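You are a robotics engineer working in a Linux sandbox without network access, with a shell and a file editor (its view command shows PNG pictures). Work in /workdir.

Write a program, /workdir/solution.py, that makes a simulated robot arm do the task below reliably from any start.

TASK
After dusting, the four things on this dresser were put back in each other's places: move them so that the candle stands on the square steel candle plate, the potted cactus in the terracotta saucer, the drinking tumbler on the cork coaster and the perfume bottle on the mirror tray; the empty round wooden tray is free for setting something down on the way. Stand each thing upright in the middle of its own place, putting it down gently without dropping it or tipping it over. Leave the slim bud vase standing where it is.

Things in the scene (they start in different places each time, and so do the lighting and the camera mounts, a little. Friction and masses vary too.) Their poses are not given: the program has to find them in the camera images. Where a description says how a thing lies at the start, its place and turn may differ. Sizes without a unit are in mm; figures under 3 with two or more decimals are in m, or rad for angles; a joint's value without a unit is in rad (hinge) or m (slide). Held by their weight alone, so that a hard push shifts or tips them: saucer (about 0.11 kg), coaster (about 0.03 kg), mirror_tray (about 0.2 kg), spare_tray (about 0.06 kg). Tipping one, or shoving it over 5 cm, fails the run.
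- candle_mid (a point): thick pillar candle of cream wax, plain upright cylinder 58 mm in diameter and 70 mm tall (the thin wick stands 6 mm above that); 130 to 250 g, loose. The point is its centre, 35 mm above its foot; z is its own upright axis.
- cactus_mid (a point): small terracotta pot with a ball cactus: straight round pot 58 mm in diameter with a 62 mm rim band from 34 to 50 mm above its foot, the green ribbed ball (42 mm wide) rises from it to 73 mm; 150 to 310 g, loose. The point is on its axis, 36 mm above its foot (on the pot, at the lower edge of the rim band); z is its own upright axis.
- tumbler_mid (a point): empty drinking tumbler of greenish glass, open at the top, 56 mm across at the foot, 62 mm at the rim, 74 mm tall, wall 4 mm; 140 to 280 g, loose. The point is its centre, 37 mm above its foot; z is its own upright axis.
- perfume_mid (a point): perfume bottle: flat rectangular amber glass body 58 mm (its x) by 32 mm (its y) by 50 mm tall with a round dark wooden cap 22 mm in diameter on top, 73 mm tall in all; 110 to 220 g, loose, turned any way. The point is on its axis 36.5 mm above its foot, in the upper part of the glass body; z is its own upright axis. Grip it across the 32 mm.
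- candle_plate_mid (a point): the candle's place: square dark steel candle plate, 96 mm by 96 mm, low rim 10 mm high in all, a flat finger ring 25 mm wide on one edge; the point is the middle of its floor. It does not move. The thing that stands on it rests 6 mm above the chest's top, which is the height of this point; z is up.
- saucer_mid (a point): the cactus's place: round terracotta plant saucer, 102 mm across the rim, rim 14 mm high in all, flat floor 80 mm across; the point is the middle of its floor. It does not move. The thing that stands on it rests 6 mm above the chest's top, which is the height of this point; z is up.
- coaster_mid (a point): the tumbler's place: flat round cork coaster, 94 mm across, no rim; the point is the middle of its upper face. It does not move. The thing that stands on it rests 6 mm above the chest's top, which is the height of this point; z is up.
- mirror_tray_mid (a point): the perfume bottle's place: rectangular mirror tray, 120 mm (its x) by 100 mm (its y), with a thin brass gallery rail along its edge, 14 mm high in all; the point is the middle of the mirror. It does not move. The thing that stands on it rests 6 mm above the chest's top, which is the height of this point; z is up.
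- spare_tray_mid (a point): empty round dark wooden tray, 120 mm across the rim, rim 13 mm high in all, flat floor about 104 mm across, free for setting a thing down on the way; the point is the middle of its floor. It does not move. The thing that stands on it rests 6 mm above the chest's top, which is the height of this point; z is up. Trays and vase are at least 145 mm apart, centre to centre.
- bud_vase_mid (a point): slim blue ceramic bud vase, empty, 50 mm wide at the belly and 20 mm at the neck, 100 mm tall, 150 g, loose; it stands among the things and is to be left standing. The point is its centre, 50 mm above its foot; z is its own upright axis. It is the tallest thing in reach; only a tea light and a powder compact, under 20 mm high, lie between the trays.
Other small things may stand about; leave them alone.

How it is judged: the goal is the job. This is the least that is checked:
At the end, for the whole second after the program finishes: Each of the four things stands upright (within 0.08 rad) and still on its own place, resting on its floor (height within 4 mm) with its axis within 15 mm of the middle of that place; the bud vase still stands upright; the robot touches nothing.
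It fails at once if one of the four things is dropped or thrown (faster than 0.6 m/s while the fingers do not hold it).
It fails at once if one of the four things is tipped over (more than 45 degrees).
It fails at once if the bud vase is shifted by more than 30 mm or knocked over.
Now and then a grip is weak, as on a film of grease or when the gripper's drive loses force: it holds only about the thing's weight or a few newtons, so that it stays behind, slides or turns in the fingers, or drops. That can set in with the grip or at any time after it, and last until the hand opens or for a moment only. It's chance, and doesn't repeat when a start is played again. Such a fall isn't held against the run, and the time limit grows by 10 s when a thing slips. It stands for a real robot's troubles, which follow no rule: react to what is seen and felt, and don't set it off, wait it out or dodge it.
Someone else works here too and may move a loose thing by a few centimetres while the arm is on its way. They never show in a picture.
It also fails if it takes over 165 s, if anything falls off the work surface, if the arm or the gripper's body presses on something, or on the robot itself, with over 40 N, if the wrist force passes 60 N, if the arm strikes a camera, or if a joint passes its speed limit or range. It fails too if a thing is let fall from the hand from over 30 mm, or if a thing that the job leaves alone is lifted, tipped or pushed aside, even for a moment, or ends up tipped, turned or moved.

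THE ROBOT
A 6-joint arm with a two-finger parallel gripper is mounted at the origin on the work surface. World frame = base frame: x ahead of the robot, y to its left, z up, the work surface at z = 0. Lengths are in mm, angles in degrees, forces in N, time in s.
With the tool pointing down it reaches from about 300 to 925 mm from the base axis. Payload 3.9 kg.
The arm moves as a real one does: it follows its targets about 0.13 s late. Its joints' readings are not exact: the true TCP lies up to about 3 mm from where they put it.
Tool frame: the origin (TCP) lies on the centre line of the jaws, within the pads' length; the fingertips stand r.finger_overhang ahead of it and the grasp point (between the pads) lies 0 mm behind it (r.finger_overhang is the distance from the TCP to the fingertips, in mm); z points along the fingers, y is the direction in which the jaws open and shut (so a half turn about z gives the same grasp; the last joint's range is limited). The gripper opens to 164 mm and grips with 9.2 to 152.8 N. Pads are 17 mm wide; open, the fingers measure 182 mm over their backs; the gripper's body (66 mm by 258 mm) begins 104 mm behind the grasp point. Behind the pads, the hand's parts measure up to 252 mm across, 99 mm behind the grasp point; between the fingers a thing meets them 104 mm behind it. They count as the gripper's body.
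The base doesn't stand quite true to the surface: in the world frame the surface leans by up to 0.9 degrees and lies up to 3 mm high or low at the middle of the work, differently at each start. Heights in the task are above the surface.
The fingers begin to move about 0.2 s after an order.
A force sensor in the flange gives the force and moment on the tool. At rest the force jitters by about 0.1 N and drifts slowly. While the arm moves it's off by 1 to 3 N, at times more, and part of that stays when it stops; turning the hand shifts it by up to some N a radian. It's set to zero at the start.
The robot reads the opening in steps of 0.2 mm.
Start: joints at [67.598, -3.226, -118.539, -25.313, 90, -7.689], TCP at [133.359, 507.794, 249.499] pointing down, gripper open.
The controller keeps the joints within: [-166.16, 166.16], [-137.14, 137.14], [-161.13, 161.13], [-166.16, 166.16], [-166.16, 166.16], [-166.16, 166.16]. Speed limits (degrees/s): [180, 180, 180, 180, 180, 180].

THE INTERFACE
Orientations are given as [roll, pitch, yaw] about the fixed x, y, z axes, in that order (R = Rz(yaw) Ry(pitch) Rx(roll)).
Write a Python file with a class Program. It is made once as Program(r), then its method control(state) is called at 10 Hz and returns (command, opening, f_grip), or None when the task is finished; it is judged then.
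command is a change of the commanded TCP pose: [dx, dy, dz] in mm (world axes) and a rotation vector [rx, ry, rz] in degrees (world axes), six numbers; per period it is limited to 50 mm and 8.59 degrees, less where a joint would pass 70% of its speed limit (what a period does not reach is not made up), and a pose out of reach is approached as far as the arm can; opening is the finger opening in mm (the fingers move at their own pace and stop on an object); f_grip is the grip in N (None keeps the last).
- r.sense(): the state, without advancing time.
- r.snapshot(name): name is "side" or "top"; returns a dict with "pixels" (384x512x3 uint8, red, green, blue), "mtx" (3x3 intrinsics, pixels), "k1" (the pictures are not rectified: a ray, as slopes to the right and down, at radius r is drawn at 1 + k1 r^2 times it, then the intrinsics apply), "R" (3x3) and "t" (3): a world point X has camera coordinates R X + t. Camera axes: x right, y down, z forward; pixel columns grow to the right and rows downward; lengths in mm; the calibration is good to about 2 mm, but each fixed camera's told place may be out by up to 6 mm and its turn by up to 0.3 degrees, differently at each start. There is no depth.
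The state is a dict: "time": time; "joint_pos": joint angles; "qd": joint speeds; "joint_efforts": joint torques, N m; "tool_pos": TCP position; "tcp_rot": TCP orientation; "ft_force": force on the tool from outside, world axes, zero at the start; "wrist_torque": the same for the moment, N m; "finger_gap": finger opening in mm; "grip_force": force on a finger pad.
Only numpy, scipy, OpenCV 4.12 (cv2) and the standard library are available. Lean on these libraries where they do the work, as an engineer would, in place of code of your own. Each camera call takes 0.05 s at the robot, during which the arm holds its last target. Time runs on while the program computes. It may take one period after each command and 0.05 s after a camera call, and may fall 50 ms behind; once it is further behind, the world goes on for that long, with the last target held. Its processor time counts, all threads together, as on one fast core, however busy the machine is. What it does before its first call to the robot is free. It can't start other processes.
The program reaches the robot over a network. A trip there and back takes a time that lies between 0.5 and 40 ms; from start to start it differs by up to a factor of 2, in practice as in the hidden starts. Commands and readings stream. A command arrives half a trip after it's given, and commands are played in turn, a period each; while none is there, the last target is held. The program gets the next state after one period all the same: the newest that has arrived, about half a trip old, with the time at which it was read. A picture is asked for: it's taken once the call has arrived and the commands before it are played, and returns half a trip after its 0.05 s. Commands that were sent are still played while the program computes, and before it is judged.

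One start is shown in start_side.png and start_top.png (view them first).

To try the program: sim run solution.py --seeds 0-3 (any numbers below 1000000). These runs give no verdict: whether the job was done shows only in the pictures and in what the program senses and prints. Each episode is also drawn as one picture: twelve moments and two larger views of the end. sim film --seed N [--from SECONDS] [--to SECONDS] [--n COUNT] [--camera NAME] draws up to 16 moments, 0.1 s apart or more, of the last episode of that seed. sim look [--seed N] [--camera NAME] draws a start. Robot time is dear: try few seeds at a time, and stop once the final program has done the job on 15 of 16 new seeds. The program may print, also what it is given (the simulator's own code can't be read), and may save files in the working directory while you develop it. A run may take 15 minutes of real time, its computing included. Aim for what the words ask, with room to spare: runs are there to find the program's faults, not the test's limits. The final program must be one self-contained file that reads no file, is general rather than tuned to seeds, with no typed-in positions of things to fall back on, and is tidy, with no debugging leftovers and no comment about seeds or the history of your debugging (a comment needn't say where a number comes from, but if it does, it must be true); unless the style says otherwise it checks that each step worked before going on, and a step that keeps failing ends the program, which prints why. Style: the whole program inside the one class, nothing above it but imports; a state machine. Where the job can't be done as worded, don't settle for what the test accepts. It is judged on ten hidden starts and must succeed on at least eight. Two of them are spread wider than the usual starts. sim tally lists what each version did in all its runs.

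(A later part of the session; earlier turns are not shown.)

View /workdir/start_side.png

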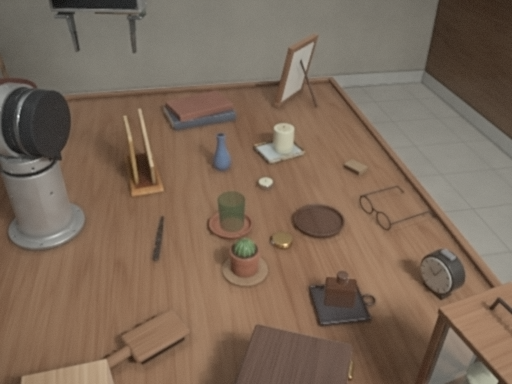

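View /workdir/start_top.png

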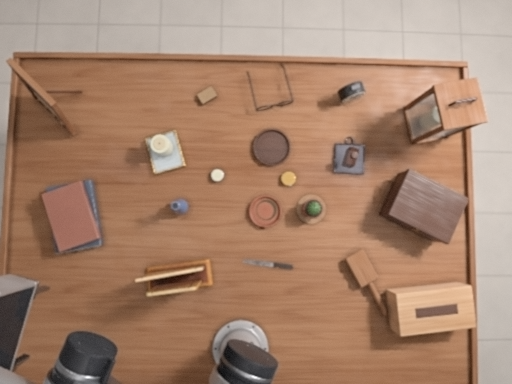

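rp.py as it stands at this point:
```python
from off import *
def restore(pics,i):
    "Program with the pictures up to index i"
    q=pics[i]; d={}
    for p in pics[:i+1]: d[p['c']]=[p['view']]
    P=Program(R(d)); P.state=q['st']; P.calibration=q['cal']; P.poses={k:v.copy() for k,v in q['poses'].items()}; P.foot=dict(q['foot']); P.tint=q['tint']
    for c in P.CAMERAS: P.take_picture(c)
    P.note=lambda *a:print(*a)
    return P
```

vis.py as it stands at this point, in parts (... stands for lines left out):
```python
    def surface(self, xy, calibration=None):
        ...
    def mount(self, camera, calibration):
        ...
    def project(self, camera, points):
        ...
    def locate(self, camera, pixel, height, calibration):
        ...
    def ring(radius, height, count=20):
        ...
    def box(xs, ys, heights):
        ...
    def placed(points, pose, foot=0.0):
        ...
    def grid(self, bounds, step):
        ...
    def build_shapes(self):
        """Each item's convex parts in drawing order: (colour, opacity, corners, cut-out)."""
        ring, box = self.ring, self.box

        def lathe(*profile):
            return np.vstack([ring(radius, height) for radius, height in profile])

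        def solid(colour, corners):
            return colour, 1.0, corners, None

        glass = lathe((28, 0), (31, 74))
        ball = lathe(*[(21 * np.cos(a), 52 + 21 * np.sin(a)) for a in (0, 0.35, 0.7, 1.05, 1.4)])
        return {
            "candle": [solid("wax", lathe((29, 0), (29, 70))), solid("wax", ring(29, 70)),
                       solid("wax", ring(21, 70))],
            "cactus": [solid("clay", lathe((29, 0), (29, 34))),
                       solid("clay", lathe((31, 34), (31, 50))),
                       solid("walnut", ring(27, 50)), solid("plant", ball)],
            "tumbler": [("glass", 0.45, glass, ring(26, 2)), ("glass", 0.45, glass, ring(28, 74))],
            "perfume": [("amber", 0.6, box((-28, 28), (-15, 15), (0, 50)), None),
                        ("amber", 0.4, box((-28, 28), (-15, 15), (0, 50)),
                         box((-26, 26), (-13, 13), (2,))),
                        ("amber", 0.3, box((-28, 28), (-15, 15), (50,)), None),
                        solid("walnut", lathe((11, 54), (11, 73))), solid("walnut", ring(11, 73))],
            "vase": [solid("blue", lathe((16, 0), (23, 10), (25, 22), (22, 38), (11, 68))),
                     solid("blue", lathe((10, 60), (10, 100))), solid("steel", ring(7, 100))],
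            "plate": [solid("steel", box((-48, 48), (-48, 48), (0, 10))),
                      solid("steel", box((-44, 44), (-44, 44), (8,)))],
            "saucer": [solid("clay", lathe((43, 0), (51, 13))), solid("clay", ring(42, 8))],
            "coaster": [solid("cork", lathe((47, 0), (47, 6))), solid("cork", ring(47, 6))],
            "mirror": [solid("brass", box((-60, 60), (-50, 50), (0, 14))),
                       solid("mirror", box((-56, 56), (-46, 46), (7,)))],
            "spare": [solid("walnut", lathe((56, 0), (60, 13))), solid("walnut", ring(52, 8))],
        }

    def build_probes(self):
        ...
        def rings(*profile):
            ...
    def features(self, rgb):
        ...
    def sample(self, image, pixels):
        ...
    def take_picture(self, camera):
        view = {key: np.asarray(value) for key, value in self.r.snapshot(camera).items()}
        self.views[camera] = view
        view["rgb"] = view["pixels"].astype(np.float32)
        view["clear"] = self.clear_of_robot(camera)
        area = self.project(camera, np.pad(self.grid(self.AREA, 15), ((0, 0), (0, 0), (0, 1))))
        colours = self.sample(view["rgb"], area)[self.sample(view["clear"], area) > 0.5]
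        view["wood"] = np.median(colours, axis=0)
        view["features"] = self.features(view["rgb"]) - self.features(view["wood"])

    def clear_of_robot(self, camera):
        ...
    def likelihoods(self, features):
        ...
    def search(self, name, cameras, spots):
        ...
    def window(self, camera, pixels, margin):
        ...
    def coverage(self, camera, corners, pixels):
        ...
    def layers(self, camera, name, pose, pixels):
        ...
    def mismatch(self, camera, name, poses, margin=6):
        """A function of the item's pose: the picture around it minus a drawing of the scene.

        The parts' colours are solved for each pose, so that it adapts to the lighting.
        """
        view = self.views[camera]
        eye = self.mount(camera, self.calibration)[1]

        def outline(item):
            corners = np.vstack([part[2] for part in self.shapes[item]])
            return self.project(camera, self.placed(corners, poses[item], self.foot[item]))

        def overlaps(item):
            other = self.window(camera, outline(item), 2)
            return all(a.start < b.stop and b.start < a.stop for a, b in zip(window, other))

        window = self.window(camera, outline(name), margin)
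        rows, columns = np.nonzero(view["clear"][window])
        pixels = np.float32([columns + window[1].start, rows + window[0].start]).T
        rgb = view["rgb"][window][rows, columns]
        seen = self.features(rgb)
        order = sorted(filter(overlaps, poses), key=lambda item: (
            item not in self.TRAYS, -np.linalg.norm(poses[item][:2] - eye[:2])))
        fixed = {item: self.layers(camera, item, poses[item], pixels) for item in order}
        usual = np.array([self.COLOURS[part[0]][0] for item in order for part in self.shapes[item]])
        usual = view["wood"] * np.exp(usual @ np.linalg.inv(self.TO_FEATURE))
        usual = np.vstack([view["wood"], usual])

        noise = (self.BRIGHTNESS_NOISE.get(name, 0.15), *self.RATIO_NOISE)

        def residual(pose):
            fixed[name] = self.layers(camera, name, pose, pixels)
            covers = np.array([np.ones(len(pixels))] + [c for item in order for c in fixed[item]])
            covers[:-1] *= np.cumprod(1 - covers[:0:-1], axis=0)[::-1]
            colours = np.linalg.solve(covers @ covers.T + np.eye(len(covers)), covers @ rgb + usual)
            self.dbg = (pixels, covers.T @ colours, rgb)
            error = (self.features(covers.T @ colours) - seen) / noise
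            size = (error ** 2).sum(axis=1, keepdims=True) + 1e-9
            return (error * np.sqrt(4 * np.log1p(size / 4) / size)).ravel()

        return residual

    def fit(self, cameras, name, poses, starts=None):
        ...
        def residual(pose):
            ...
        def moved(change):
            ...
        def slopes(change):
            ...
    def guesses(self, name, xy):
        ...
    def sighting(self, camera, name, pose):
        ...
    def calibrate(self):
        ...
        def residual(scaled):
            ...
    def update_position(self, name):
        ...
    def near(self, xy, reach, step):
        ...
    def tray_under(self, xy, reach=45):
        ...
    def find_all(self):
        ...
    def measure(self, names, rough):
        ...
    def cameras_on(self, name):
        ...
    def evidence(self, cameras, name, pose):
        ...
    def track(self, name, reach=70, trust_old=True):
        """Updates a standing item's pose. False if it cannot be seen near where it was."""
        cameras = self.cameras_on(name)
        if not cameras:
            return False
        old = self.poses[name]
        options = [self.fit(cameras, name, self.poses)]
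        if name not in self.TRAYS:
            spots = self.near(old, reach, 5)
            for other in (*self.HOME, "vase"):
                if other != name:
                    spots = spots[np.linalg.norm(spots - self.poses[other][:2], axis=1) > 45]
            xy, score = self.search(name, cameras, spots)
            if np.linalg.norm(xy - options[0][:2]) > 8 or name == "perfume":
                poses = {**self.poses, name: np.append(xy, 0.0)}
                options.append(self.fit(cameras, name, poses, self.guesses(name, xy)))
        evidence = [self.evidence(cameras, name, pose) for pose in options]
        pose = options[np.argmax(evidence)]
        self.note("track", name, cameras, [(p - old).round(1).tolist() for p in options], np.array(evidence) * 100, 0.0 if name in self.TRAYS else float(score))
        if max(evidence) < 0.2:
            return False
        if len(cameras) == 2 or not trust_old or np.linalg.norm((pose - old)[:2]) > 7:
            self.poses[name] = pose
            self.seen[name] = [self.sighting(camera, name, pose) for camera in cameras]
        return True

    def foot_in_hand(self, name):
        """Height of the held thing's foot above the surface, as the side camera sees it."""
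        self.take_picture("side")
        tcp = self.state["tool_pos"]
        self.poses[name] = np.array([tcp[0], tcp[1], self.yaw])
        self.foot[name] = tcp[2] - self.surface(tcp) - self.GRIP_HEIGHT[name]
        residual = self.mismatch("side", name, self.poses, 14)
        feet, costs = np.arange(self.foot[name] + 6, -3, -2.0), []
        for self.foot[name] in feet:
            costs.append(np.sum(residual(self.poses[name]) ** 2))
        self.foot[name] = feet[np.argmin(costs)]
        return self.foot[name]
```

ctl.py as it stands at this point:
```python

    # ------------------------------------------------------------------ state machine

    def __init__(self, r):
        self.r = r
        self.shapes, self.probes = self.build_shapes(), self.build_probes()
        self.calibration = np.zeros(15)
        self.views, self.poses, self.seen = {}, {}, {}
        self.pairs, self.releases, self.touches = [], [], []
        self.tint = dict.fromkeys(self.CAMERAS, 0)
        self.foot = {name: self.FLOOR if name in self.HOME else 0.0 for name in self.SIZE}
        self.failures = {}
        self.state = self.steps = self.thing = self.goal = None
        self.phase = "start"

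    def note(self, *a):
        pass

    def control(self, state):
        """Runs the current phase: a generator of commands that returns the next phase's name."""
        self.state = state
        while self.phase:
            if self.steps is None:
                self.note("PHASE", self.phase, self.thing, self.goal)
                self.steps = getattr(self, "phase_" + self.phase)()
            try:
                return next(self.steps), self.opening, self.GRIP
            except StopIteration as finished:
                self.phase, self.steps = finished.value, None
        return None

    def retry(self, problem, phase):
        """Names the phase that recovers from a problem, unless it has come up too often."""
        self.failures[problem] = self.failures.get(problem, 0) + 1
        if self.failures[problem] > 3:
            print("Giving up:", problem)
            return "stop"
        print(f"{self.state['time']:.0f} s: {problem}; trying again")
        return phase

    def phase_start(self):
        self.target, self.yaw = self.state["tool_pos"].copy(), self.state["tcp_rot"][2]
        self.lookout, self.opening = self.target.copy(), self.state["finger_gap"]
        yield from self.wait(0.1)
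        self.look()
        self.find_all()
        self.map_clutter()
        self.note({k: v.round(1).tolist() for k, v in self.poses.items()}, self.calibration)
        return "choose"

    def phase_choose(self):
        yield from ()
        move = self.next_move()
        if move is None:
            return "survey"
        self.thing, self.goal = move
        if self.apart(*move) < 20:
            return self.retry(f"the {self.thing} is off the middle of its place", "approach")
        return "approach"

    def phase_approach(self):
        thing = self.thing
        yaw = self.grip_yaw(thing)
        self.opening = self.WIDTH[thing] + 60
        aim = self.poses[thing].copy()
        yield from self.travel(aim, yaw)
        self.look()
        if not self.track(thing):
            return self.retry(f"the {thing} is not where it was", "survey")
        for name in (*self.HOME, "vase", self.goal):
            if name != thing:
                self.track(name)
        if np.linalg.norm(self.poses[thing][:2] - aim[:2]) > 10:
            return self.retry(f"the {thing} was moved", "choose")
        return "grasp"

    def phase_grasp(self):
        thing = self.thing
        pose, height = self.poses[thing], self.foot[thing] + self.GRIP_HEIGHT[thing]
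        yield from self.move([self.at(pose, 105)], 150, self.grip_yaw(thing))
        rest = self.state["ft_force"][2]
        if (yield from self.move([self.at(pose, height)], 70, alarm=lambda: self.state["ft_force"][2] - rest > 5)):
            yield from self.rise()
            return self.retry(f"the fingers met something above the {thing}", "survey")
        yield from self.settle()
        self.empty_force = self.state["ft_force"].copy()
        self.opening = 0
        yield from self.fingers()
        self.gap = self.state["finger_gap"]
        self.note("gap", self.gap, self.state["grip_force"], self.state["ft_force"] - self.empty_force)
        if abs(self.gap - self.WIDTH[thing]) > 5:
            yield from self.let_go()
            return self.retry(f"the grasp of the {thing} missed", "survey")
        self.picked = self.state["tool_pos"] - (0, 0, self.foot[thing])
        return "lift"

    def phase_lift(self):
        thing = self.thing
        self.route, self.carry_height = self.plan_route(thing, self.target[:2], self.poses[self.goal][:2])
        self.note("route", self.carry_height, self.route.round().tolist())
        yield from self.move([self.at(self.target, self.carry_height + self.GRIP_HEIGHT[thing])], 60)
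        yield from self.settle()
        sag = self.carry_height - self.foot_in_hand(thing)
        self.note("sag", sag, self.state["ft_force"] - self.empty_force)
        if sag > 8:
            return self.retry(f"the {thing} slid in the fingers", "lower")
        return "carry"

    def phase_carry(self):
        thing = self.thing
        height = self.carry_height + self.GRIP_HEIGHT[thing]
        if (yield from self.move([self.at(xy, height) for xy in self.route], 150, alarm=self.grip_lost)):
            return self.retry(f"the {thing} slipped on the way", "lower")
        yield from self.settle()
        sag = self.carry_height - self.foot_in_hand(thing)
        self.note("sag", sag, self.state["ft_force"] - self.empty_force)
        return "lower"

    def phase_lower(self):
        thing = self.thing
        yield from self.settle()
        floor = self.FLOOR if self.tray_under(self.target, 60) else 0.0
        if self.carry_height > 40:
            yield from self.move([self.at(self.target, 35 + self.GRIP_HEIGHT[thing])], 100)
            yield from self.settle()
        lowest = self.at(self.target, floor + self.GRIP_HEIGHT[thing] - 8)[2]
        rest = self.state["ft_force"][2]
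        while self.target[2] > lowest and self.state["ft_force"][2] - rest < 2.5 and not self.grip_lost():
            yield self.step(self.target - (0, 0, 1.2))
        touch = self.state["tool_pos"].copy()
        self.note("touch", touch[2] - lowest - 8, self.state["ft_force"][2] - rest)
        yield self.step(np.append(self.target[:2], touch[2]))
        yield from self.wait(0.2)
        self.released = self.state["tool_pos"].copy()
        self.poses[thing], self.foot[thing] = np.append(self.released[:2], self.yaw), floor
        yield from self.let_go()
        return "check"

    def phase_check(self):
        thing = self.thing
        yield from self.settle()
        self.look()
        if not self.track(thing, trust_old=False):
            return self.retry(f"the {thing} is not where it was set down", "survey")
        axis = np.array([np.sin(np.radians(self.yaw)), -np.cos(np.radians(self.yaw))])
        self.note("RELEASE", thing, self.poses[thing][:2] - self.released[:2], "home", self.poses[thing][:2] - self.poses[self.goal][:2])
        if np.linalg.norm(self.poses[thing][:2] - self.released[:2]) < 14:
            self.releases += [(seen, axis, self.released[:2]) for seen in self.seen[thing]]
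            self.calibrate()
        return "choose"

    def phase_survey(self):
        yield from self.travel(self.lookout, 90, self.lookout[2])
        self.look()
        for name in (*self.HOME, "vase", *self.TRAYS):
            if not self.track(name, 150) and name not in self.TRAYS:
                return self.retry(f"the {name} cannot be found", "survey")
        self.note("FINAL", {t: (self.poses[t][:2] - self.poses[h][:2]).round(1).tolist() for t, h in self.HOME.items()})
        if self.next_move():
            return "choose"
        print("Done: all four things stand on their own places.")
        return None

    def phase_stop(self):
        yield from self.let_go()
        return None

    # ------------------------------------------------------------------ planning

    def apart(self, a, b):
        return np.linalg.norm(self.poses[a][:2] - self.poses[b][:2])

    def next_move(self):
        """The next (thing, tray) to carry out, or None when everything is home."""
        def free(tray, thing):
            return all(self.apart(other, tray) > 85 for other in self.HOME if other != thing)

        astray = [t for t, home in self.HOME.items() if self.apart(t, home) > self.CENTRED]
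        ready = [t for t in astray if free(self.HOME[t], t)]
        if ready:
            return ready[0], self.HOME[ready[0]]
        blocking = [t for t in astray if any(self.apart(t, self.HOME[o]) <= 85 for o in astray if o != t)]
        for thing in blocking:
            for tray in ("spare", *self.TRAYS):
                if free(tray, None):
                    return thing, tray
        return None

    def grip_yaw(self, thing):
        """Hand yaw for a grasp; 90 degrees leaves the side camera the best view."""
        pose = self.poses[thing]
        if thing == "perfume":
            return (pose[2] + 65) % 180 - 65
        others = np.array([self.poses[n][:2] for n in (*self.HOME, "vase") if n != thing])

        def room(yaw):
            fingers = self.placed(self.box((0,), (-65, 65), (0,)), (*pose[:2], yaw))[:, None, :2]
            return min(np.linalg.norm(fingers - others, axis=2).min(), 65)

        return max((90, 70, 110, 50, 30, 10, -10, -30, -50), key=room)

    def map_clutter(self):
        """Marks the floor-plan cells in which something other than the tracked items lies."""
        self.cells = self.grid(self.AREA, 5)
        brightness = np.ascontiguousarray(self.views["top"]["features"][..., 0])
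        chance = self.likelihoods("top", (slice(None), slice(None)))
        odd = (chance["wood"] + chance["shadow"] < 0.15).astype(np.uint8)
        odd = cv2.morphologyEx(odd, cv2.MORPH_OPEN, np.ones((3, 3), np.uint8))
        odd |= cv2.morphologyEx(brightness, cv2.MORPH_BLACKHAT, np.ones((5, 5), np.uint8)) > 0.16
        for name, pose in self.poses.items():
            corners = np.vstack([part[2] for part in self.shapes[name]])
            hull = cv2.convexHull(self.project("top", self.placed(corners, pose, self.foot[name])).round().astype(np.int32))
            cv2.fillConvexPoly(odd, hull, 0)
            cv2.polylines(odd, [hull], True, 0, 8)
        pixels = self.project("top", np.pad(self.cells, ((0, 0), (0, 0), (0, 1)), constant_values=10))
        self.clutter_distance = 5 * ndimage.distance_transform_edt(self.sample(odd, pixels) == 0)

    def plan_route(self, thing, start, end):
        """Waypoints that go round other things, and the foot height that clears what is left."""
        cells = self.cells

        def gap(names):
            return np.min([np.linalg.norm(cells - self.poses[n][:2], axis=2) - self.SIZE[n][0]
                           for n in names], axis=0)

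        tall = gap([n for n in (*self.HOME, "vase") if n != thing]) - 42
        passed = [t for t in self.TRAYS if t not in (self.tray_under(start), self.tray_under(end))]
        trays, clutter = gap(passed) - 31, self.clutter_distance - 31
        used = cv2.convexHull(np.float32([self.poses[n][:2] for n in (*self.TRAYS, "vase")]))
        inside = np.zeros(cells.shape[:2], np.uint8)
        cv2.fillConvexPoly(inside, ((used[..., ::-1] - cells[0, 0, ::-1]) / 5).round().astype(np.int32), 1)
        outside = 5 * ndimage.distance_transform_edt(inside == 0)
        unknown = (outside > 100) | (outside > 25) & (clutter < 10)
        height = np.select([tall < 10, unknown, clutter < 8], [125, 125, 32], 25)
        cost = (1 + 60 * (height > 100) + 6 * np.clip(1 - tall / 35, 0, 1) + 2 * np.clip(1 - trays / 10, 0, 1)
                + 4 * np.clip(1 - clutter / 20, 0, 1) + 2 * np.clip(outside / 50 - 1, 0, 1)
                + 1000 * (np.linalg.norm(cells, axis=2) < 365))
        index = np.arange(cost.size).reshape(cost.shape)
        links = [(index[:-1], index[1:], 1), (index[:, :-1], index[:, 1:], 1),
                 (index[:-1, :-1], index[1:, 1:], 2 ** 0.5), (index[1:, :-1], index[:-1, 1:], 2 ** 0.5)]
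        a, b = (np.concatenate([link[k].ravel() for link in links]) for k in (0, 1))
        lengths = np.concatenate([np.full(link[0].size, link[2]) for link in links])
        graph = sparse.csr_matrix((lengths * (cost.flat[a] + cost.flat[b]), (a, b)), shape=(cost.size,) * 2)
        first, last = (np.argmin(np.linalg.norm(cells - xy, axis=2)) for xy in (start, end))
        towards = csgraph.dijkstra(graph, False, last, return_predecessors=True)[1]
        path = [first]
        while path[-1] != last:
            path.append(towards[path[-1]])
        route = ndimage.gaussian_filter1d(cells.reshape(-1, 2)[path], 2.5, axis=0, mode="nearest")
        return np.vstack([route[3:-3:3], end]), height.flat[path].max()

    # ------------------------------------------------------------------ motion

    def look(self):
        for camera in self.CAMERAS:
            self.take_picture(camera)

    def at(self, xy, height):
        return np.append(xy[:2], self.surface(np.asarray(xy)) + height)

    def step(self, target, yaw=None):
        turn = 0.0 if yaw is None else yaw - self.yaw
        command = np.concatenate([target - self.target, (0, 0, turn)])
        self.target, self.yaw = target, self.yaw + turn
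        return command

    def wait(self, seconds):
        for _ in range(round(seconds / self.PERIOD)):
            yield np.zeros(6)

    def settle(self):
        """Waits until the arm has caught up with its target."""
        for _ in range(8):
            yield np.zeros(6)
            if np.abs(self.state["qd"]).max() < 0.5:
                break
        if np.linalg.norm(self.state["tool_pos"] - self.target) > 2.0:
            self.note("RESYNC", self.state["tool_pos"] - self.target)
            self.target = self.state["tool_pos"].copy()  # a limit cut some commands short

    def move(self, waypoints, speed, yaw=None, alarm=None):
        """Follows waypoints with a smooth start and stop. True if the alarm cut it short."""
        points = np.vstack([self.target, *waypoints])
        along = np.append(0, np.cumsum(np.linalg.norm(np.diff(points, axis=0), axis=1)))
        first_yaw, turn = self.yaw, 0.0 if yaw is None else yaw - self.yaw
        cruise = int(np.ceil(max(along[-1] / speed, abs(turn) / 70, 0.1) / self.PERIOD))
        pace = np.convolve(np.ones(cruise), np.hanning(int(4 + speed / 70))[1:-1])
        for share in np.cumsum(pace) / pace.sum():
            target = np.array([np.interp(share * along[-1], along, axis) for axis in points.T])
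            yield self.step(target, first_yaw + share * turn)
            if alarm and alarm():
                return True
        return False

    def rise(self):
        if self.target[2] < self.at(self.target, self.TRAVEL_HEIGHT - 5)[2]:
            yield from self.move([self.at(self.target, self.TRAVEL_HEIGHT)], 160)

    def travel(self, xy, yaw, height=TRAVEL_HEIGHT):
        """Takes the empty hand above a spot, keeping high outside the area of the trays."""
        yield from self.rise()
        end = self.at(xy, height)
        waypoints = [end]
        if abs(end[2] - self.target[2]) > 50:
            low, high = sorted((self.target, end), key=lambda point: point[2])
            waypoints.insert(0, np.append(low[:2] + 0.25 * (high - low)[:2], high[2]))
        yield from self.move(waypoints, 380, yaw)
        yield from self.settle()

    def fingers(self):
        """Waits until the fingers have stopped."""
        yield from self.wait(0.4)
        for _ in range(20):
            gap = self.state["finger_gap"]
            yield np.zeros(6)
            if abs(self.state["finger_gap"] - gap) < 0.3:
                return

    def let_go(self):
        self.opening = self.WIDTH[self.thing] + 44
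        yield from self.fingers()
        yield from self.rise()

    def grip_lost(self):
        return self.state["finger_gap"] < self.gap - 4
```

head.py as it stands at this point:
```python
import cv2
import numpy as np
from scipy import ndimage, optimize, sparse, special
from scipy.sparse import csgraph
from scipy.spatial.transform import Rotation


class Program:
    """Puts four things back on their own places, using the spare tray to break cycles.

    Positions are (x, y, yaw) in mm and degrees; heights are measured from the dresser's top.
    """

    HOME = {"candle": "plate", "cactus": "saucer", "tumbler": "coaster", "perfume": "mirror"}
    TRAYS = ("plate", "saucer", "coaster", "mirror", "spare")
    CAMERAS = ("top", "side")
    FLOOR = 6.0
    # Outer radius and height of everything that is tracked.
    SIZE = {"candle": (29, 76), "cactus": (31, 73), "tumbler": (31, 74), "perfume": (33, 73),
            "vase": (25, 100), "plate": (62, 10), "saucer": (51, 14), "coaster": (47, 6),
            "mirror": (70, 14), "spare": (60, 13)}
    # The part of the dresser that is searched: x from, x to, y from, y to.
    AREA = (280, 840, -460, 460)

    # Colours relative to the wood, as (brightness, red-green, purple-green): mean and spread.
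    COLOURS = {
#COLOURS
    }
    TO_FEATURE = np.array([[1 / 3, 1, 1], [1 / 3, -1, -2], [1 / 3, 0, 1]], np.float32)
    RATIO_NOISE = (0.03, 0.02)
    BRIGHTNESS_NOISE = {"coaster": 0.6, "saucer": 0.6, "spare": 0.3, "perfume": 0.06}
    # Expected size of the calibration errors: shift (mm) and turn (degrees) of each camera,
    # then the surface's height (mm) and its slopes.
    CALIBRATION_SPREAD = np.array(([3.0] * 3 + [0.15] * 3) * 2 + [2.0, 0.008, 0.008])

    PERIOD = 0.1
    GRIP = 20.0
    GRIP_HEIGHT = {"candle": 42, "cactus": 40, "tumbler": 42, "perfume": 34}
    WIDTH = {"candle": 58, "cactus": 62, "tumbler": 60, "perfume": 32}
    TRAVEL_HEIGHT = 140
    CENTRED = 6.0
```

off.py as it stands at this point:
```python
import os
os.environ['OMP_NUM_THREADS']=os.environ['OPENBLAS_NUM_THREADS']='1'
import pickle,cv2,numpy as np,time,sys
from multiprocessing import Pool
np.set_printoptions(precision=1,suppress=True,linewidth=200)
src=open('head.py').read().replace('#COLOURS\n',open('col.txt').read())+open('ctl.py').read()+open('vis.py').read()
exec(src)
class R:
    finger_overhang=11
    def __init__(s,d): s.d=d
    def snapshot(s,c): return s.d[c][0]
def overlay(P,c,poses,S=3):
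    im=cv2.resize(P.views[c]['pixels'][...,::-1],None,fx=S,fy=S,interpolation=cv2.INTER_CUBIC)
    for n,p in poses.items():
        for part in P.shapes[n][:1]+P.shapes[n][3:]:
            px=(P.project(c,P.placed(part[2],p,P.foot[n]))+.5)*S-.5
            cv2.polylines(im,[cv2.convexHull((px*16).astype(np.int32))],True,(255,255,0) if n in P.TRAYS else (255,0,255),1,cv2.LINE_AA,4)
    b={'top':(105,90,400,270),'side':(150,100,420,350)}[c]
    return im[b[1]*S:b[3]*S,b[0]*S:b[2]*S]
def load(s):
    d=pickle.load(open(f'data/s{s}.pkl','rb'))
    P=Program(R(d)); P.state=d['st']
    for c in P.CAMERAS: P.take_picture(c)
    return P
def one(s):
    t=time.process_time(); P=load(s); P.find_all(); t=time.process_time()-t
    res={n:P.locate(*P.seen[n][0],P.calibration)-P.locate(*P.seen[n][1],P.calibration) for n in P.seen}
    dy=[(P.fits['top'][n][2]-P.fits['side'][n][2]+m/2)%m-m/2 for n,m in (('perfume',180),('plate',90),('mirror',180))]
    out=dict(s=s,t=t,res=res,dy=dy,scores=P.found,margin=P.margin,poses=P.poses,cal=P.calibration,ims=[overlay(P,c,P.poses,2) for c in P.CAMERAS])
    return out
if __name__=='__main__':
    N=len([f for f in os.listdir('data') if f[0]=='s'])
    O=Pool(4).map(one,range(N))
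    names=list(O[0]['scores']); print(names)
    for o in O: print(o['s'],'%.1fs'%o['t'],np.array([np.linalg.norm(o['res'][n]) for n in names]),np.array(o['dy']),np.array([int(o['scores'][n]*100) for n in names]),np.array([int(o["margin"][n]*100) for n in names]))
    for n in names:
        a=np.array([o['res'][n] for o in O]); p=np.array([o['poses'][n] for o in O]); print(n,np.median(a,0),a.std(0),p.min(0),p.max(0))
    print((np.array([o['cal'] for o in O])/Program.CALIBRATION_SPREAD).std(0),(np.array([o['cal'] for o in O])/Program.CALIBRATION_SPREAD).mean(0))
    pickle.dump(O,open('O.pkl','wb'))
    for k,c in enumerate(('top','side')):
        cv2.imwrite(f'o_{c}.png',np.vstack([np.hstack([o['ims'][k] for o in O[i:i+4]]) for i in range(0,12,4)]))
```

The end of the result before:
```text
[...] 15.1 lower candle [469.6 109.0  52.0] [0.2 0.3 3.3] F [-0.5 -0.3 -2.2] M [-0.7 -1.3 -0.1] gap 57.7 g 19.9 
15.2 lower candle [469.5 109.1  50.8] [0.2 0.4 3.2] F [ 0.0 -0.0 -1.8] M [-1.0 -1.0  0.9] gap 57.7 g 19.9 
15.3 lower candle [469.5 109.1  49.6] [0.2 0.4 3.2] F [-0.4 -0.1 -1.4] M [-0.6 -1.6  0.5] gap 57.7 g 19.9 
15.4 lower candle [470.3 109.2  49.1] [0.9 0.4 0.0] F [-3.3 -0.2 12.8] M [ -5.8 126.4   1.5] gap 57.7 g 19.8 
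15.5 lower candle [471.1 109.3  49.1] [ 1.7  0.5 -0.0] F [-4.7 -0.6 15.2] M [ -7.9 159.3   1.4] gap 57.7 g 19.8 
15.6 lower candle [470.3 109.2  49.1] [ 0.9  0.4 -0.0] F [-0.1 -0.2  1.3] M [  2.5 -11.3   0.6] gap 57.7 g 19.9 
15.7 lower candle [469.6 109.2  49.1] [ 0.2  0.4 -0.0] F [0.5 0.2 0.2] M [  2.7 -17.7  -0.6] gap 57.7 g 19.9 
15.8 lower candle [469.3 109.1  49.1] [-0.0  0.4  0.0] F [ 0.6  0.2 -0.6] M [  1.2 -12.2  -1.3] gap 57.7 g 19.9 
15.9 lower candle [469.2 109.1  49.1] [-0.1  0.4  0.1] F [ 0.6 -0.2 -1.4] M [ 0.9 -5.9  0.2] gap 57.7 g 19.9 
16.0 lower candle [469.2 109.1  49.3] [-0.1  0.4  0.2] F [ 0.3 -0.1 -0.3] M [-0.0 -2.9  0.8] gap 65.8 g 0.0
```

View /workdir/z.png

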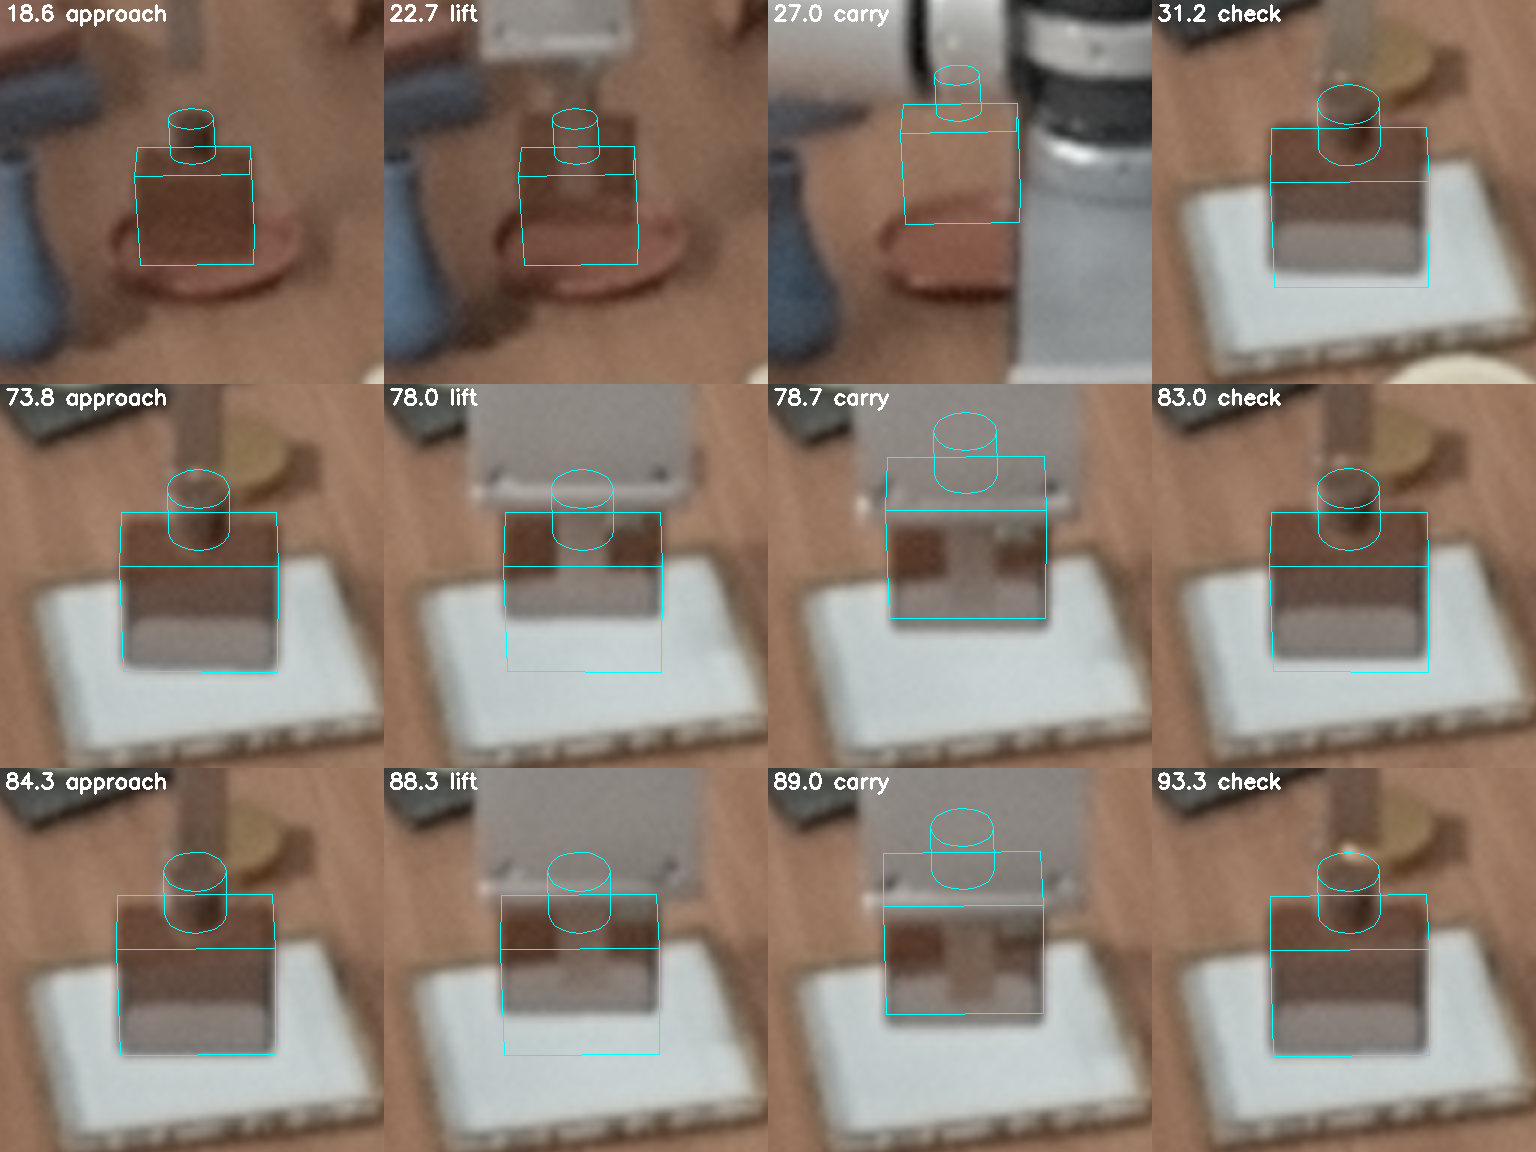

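```bash
cd /workdir; python3 - <<'E'
s=open('vis.py').read()
a=s.index('            "perfume": [("amber"'); b=s.index('            "vase": [solid')
s=s[:a]+'''            "perfume": [("amber", 0.45, bottle, None),
                        ("amber", 0.45, bottle, box((-27, 27), (-14, 14), (2,))),
                        solid("walnut", lathe((11, 54), (11, 73))), solid("walnut", ring(11, 73))],
'''+s[b:]
s=s.replace("        glass = lathe((28, 0), (31, 74))\n","        glass, bottle = lathe((28, 0), (31, 74)), box((-28.5, 28.5), (-15.5, 15.5), (0, 50))\n")
a=s.index('        usual = np.array([self.COLOURS'); b=s.index('            self.dbg')
s=s[:a]+'''        # Every solid part has its own colour; the see-through layers of one item share theirs.
        keys = [("wood",)] + [(colour, item, 0 if opacity < 1 else number) for item in order
                              for number, (colour, opacity, _, _) in enumerate(self.shapes[item])]
        paints = list(dict.fromkeys(keys))
        sharing = np.array([[key == paint for key in keys] for paint in paints], float)
        usual = np.array([self.COLOURS[paint[0]][0] for paint in paints])
        usual = view["wood"] * np.exp(usual @ np.linalg.inv(self.TO_FEATURE))
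        noise = (self.BRIGHTNESS_NOISE.get(name, 0.15), *self.RATIO_NOISE)

        def residual(pose):
            fixed[name] = self.layers(camera, name, pose, pixels)
            covers = np.array([np.ones(len(pixels))] + [c for item in order for c in fixed[item]])
            covers[:-1] *= np.cumprod(1 - covers[:0:-1], axis=0)[::-1]
            covers = sharing @ covers
            colours = np.linalg.solve(covers @ covers.T + np.eye(len(covers)), covers @ rgb + usual)
'''+s[b:]
a=s.index('        evidence = [self.evidence'); b=s.index('        if len(cameras) == 2 or')
s=s[:a]+'''        pose = options[0]
        if len(options) > 1:
            poses = {**self.poses, name: np.append(np.mean(options, axis=0)[:2], 0.0)}
            margin = 8 + np.linalg.norm((options[0] - options[1])[:2]) / 5
            parts = [self.mismatch(camera, name, poses, margin) for camera in cameras]
            pose = min(options, key=lambda option: sum(np.sum(part(option) ** 2) for part in parts))
        evidence = self.evidence(cameras, name, pose)
        self.note("track", name, cameras, (pose - old).round(1).tolist(), float(evidence), [(p - old).round(1).tolist() for p in options])
        if evidence < (0.15 if name in self.TRAYS else 0.3):
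            return False
'''+s[b:]
a=s.index('    def foot_in_hand')
s=s[:a]+'''    def sag(self):
        """How far the held thing has slid down in the fingers, as the side camera sees it."""
        name = self.thing
        self.take_picture("side")
        tcp = self.state["tool_pos"]
        self.poses[name] = np.array([tcp[0], tcp[1], self.yaw])
        held = tcp[2] - self.surface(tcp) - self.GRIP_HEIGHT[name]
        self.foot[name] = held - 10
        residual = self.mismatch("side", name, self.poses, 7)
        slides, costs = np.arange(-6.0, min(held, 36) + 3, 3), []
        for self.foot[name] in held - slides:
            costs.append(np.sum(residual(self.poses[name]) ** 2))
        slide = slides[np.argmin(costs)]
        self.foot[name] = held - slide
        self.note("sag", float(slide), np.round(tcp), self.state["grip_force"], self.state["ft_force"] - self.empty_force)
        return slide
'''
s=s.replace('''        self.views[camera] = view
''','''        self.views[camera], self.state = view, self.r.sense()
''')
open('vis.py','w').write(s)

s=open('ctl.py').read()
a=s.index('    def phase_approach'); b=s.index('    def phase_check')
s=s[:a]+'''    def phase_approach(self):
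        thing = self.thing
        aim = self.poses[thing].copy()
        yaw = self.grip_yaw(thing)
        self.opening = self.widest_opening(aim, yaw)
        yield from self.travel(aim, yaw)
        self.look()
        if not self.track(thing):
            return self.retry(f"the {thing} is not where it was", "survey")
        for name in (*self.HOME, "vase", self.goal):
            if name != thing:
                self.track(name)
        if np.linalg.norm(self.poses[thing][:2] - aim[:2]) > 10 or not self.is_free(self.goal, thing):
            return self.retry(f"things moved on the way to the {thing}", "choose")
        return "reach"

    def phase_reach(self):
        """Brings the open fingers down round the thing, looking at it again on the way."""
        thing = self.thing
        aim, yaw = self.poses[thing].copy(), self.grip_yaw(thing)
        self.opening = self.widest_opening(aim, yaw)
        rest = self.state["ft_force"][2]
        for height, speed in ((105, 150), (self.floor_at(aim) + self.GRIP_HEIGHT[thing], 60)):
            if (yield from self.move([self.at(aim, height)], speed, yaw,
                                     lambda: self.state["ft_force"][2] - rest > 6)):
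                yield from self.rise()
                return self.retry(f"the fingers met something above the {thing}", "survey")
            yield from self.settle()
            self.look()
            if self.track(thing, 45) and np.linalg.norm(self.poses[thing][:2] - aim[:2]) > 12:
                yield from self.rise()
                return self.retry(f"things moved on the way to the {thing}", "choose")
        return "grasp"

    def phase_grasp(self):
        thing = self.thing
        self.empty_force = self.state["ft_force"].copy()
        self.opening = 0
        yield from self.fingers()
        self.gap = self.state["finger_gap"]
        self.note("gap", self.gap, self.state["grip_force"], self.state["ft_force"] - self.empty_force)
        if abs(self.gap - self.WIDTH[thing]) > 5:
            yield from self.let_go()
            return self.retry(f"the grasp of the {thing} missed", "survey")
        self.sag_limit = self.sag() + 8
        return "lift"

    def phase_lift(self):
        thing = self.thing
        self.route, self.carry_height = self.plan_route(thing, self.target[:2], self.poses[self.goal][:2])
        self.note("route", self.carry_height, len(self.route))
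        up = self.at(self.target, self.carry_height + self.GRIP_HEIGHT[thing])
        if (yield from self.move([up], 70, alarm=self.slipping)):
            return self.retry(f"the {thing} slipped while being lifted", "lower")
        yield from self.settle()
        if self.slipping():
            return self.retry(f"the {thing} slipped while being lifted", "lower")
        return "carry"

    def phase_carry(self):
        thing = self.thing
        height = self.carry_height + self.GRIP_HEIGHT[thing]
        if (yield from self.move([self.at(xy, height) for xy in self.route], 140, alarm=self.slipping)):
            return self.retry(f"the {thing} slipped on the way", "rescue")
        return "lower"

    def phase_rescue(self):
        """After a slip: takes the thing off any rim or obstacle below it, if it still hangs."""
        before = self.sag()
        yield from self.settle()
        if not self.dropped() and self.sag() <= before and self.foot[self.thing] > 19:
            height = self.target[2] - self.surface(self.target)
            self.sag_limit = before + 5
            yield from self.move([self.at(self.level_spot(), height)], 80, alarm=self.slipping)
        return "lower"

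    def phase_lower(self):
        """Lowers the thing until the wrist feels it stand, then lets go."""
        thing = self.thing
        yield from self.settle()
        floor = self.floor_at(self.target)
        self.sag()
        if self.foot[thing] > 45:
            yield from self.move([self.target - (0, 0, self.foot[thing] - 35)], 80, alarm=self.dropped)
            yield from self.settle()
            self.sag()
        expected = self.target[2] - self.foot[thing] + floor
        lowest = self.at(self.target, floor + self.GRIP_HEIGHT[thing] - 9)[2]
        rest = self.state["ft_force"][2]
        while self.target[2] > lowest and self.state["ft_force"][2] - rest < 2.3 and not self.dropped():
            yield self.step(self.target - (0, 0, 2.5 if self.target[2] > expected + 10 else 0.8))
        touch = self.state["tool_pos"].copy()
        self.note("touch", touch[2] - lowest - 9, self.state["ft_force"][2] - rest)
        yield self.step(np.append(self.target[:2], touch[2]))
        yield from self.wait(0.2)
        self.released = self.state["tool_pos"].copy()
        self.poses[thing], self.foot[thing] = np.append(self.released[:2], self.yaw), floor
        yield from self.let_go()
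        return "check"

'''+s[b:]
a=s.index('    def next_move'); b=s.index('    def map_clutter')
s=s[:a]+'''    def is_free(self, tray, thing=None):
        return all(self.apart(other, tray) > 75 for other in self.HOME if other != thing)

    def floor_at(self, xy):
        return self.FLOOR if self.tray_under(xy, 60) else 0.0

    def next_move(self):
        """The next (thing, tray) to carry out, or None when everything is home."""
        astray = [t for t, home in self.HOME.items() if self.apart(t, home) > self.CENTRED]
        for thing in sorted(astray, key=lambda t: t != self.thing):
            if self.is_free(self.HOME[thing], thing):
                return thing, self.HOME[thing]
        for thing in astray:
            if any(self.apart(thing, self.HOME[other]) <= 75 for other in astray if other != thing):
                return thing, next((t for t in ("spare", *self.TRAYS) if self.is_free(t)), "spare")
        return None

    def widest_opening(self, xy, yaw):
        """An opening that leaves room round the thing and keeps the fingers off its neighbours."""
        others = [name for name in (*self.HOME, "vase") if name != self.thing]
        for opening in self.WIDTH[self.thing] + np.arange(60, 10, -4):
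            backs = self.box((-9, 0, 9), (-opening / 2 - 10, opening / 2 + 10), (0,))
            backs = self.placed(backs, (xy[0], xy[1], yaw))[:, :2]
            if all(np.linalg.norm(backs - self.poses[n][:2], axis=1).min() > self.SIZE[n][0] + 12
                   for n in others):
                break
        return float(opening)

    def grip_yaw(self, thing):
        """Hand yaw for a grasp; at 90 degrees the side camera sees between the fingers."""
        pose = self.poses[thing]
        if thing == "perfume":
            return (pose[2] + 65) % 180 - 65
        # A release calibrates the cameras along the jaws, so the first one is made crosswise.
        liked = 90 if self.releases else 35
        yaws = sorted(range(-55, 116, 5), key=lambda yaw: abs(yaw - liked))
        return max(yaws, key=lambda yaw: min(self.widest_opening(pose, yaw) - self.WIDTH[thing], 40))

    def level_spot(self):
        """The nearest point of the route where a thing would stand flat."""
        def level(xy):
            cell = np.argmin(np.linalg.norm(self.cells - xy, axis=2))
            offsets = {tray: np.linalg.norm(self.poses[tray][:2] - xy) for tray in self.TRAYS}
            return min(offsets.values()) < 10 or self.clutter_distance.flat[cell] > 35 and all(
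                offset > self.SIZE[tray][0] + 30 for tray, offset in offsets.items())

        here = self.target[:2]
        spots = [xy for xy in (here, *self.route) if np.linalg.norm(xy - here) < 60 and level(xy)]
        return min(spots, key=lambda xy: np.linalg.norm(xy - here), default=here)

'''+s[b:]
s=s.replace('''        height = np.select([tall < 10, unknown, clutter < 8], [125, 125, 32], 25)''','''        height = np.where((tall < 10) | unknown, 125, self.CARRY_HEIGHT)''')
s=s.replace("np.vstack([route[3:-3:3], end])","np.vstack([start, route[3:-3:2], end])")
s=s.replace('''            if alarm and alarm():
                return True''','''            if alarm and alarm():
                yield self.step(self.state["tool_pos"].copy())
                return True''')
s=s.replace("self.opening = self.WIDTH[self.thing] + 44","self.opening = min(self.widest_opening(self.target, self.yaw), self.WIDTH[self.thing] + 44)")
a=s.index('    def grip_lost')
s=s[:a]+'''    def dropped(self):
        return self.state["finger_gap"] < self.gap - 4

    def slipping(self):
        """True once the grip weakens or the thing is seen sliding or felt to catch."""
        if self.dropped() or self.state["grip_force"] < 0.6 * self.GRIP:
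            return True
        return self.sag() > self.sag_limit or np.linalg.norm(self.state["ft_force"] - self.empty_force) > 10
'''
open('ctl.py','w').write(s)
s=open('head.py').read()
s=s.replace('"candle": 42, "cactus": 40, "tumbler": 42','"candle": 38, "cactus": 40, "tumbler": 38').replace("    CENTRED = 6.0","    CARRY_HEIGHT = 32\n    CENTRED = 7.0")
open('head.py','w').write(s)
s=open('off.py').read()
s=s.replace("    def snapshot","    def sense(s): return s.d['st']\n    def snapshot")
open('off.py','w').write(s)
s=open('rp.py').read()
s=s.replace("d={}","d={'st':q['st']}")
open('rp.py','w').write(s)
E
cat > sumo.py <<'E'
import pickle,numpy as np
O=pickle.load(open('O.pkl','rb'))
for n in O[0]['scores']:
    a=np.array([o['res'][n] for o in O])
    print(n,'min score %.2f'%min(o['scores'][n] for o in O),'worst margins',sorted([(int(o['margin'][n]*100),o['s']) for o in O])[-3:],'res',sorted([(round(float(np.linalg.norm(o['res'][n])),1),o['s']) for o in O])[-3:],a.mean(0).round(1),a.std(0).round(1))
print(sorted(round(abs(float(o['dy'][0]))) for o in O)[-8:],np.mean([o['t'] for o in O]))
E
python3 off.py >off.log; python3 sumo.py; python3 - <<'E'
from rp import *
for s in (1,2,3,4):
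  log,pics,txt=pickle.load(open(f'runs/s{s}.pkl','rb'))
  for i,q in enumerate(pics):
    if q['c']=='side' and q['thing']=='perfume' and q['phase'] in('check','approach'):
        P=restore(pics,i); P.track('perfume')
E
grep -h track runs/s[1-4].txt | awk '{print}' | python3 -c "
import sys,re
for l in sys.stdin:
    m=re.search(r'\[\[([-\d.]+), ([-\d.]+)',l)
    if m and max(abs(float(m[1])),abs(float(m[2])))>6: print(l.strip())"
```

```text
candle min score 0.31 worst margins [(74, 51), (75, 41), (79, 40)] res [(2.8, 54), (5.0, 15), (6.5, 18)] [-0.5 -0.4] [0.6 1.5]
cactus min score 0.51 worst margins [(29, 44), (32, 4), (32, 16)] res [(4.4, 41), (4.6, 53), (4.8, 38)] [ 0.  -1.7] [0.4 1.1]
tumbler min score 0.18 worst margins [(72, 4), (75, 29), (80, 7)] res [(4.7, 21), (5.7, 39), (6.1, 41)] [ 0.1 -1.6] [0.5 1.9]
vase min score 0.26 worst margins [(65, 36), (73, 6), (78, 20)] res [(2.1, 43), (2.2, 1), (2.6, 27)] [-0.1 -0.6] [0.6 0.8]
mirror min score 0.27 worst margins [(30, 20), (31, 28), (34, 4)] res [(2.3, 26), (2.3, 38), (2.5, 8)] [-0.2 -0.2] [0.5 1. ]
spare min score 0.27 worst margins [(61, 9), (64, 34), (65, 39)] res [(4.2, 51), (5.3, 40), (6.8, 54)] [0.3 1.5] [0.7 1.5]
saucer min score 0.23 worst margins [(62, 9), (62, 31), (83, 1)] res [(6.2, 19), (7.2, 41), (7.6, 49)] [-0.5  1. ] [0.7 2.1]
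plate min score 0.20 worst margins [(62, 1), (67, 9), (79, 21)] res [(3.1, 41), (3.2, 39), (4.9, 2)] [0.3 0.9] [0.6 1.3]
perfume min score 0.22 worst margins [(79, 0), (82, 41), (95, 54)] res [(10.1, 36), (13.9, 1), (18.7, 54)] [0.2 0.5] [1.5 3.8]
coaster min score 0.14 worst margins [(0, 54), (0, 55), (78, 23)] res [(5.3, 1), (5.4, 2), (10.0, 17)] [0.3 1.8] [1.3 1.8]
[9, 10, 10, 10, 11, 11, 14, 38] 3.96717315925
track perfume ['side'] [-0.5, -6.7, 1.7] 0.5417621717184362 [[-0.5, -6.7, 1.7], [-1.6, -8.8, -124.3]]
track perfume ['side'] [0.3, 3.0, -2.2] 0.48337013204857815 [[0.3, 3.0, -2.2], [-2.4, -8.7, 178.4]]
track perfume ['side'] [1.5, 1.6, -1.3] 0.4692932541809953 [[1.5, 1.6, -1.3], [1.3, 1.7, -0.3]]
track perfume ['side'] [0.9, 3.0, -1.5] 0.48446601639870657 [[0.9, 3.0, -1.5], [-1.9, -9.3, 178.1]]
track perfume ['side'] [0.4, 0.6, -0.7] 0.47021780214304576 [[0.4, 0.6, -0.7], [-0.6, -5.4, 178.7]]
track perfume ['side'] [0.5, 1.0, -2.2] 0.5023653051030261 [[0.5, 1.0, -2.2], [-0.9, -3.4, 178.6]]
track perfume ['side'] [0.3, 1.5, -1.8] 0.5464712849655717 [[0.3, 1.5, -1.8], [0.4, 0.7, -2.2]]
track perfume ['side'] [0.7, 7.3, -2.4] 0.45506759664506924 [[-0.4, 0.7, -1.8], [0.7, 7.3, -2.4]]
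track perfume ['side'] [-0.6, -0.7, -6.0] 0.5691769632147381 [[-0.6, -0.7, -6.0], [-0.8, -0.4, -4.4]]
track perfume ['side'] [-0.8, 0.6, -6.7] 0.6785467939828174 [[-0.8, 0.6, -6.7], [-0.8, 0.8, -6.6]]
track perfume ['side'] [-0.6, -3.1, 1.8] 0.5072326108926906 [[-0.6, -3.1, 1.8], [0.8, 2.2, 1.4]]
track perfume ['side'] [-1.1, 0.7, 4.1] 0.6449707938422815 [[-1.1, 0.7, 4.1], [-7.1, -20.5, 10.2]]
31.2 track perfume ['side'] [[0.9, 7.3, -1.6], [-5.7, -21.1, 178.9]] [58.9 61.2] 0.36
83.0 track perfume ['side'] [[1.1, 7.1, 0.9], [-4.9, -18.1, 165.2]] [58.6 50.2] 0.36
```

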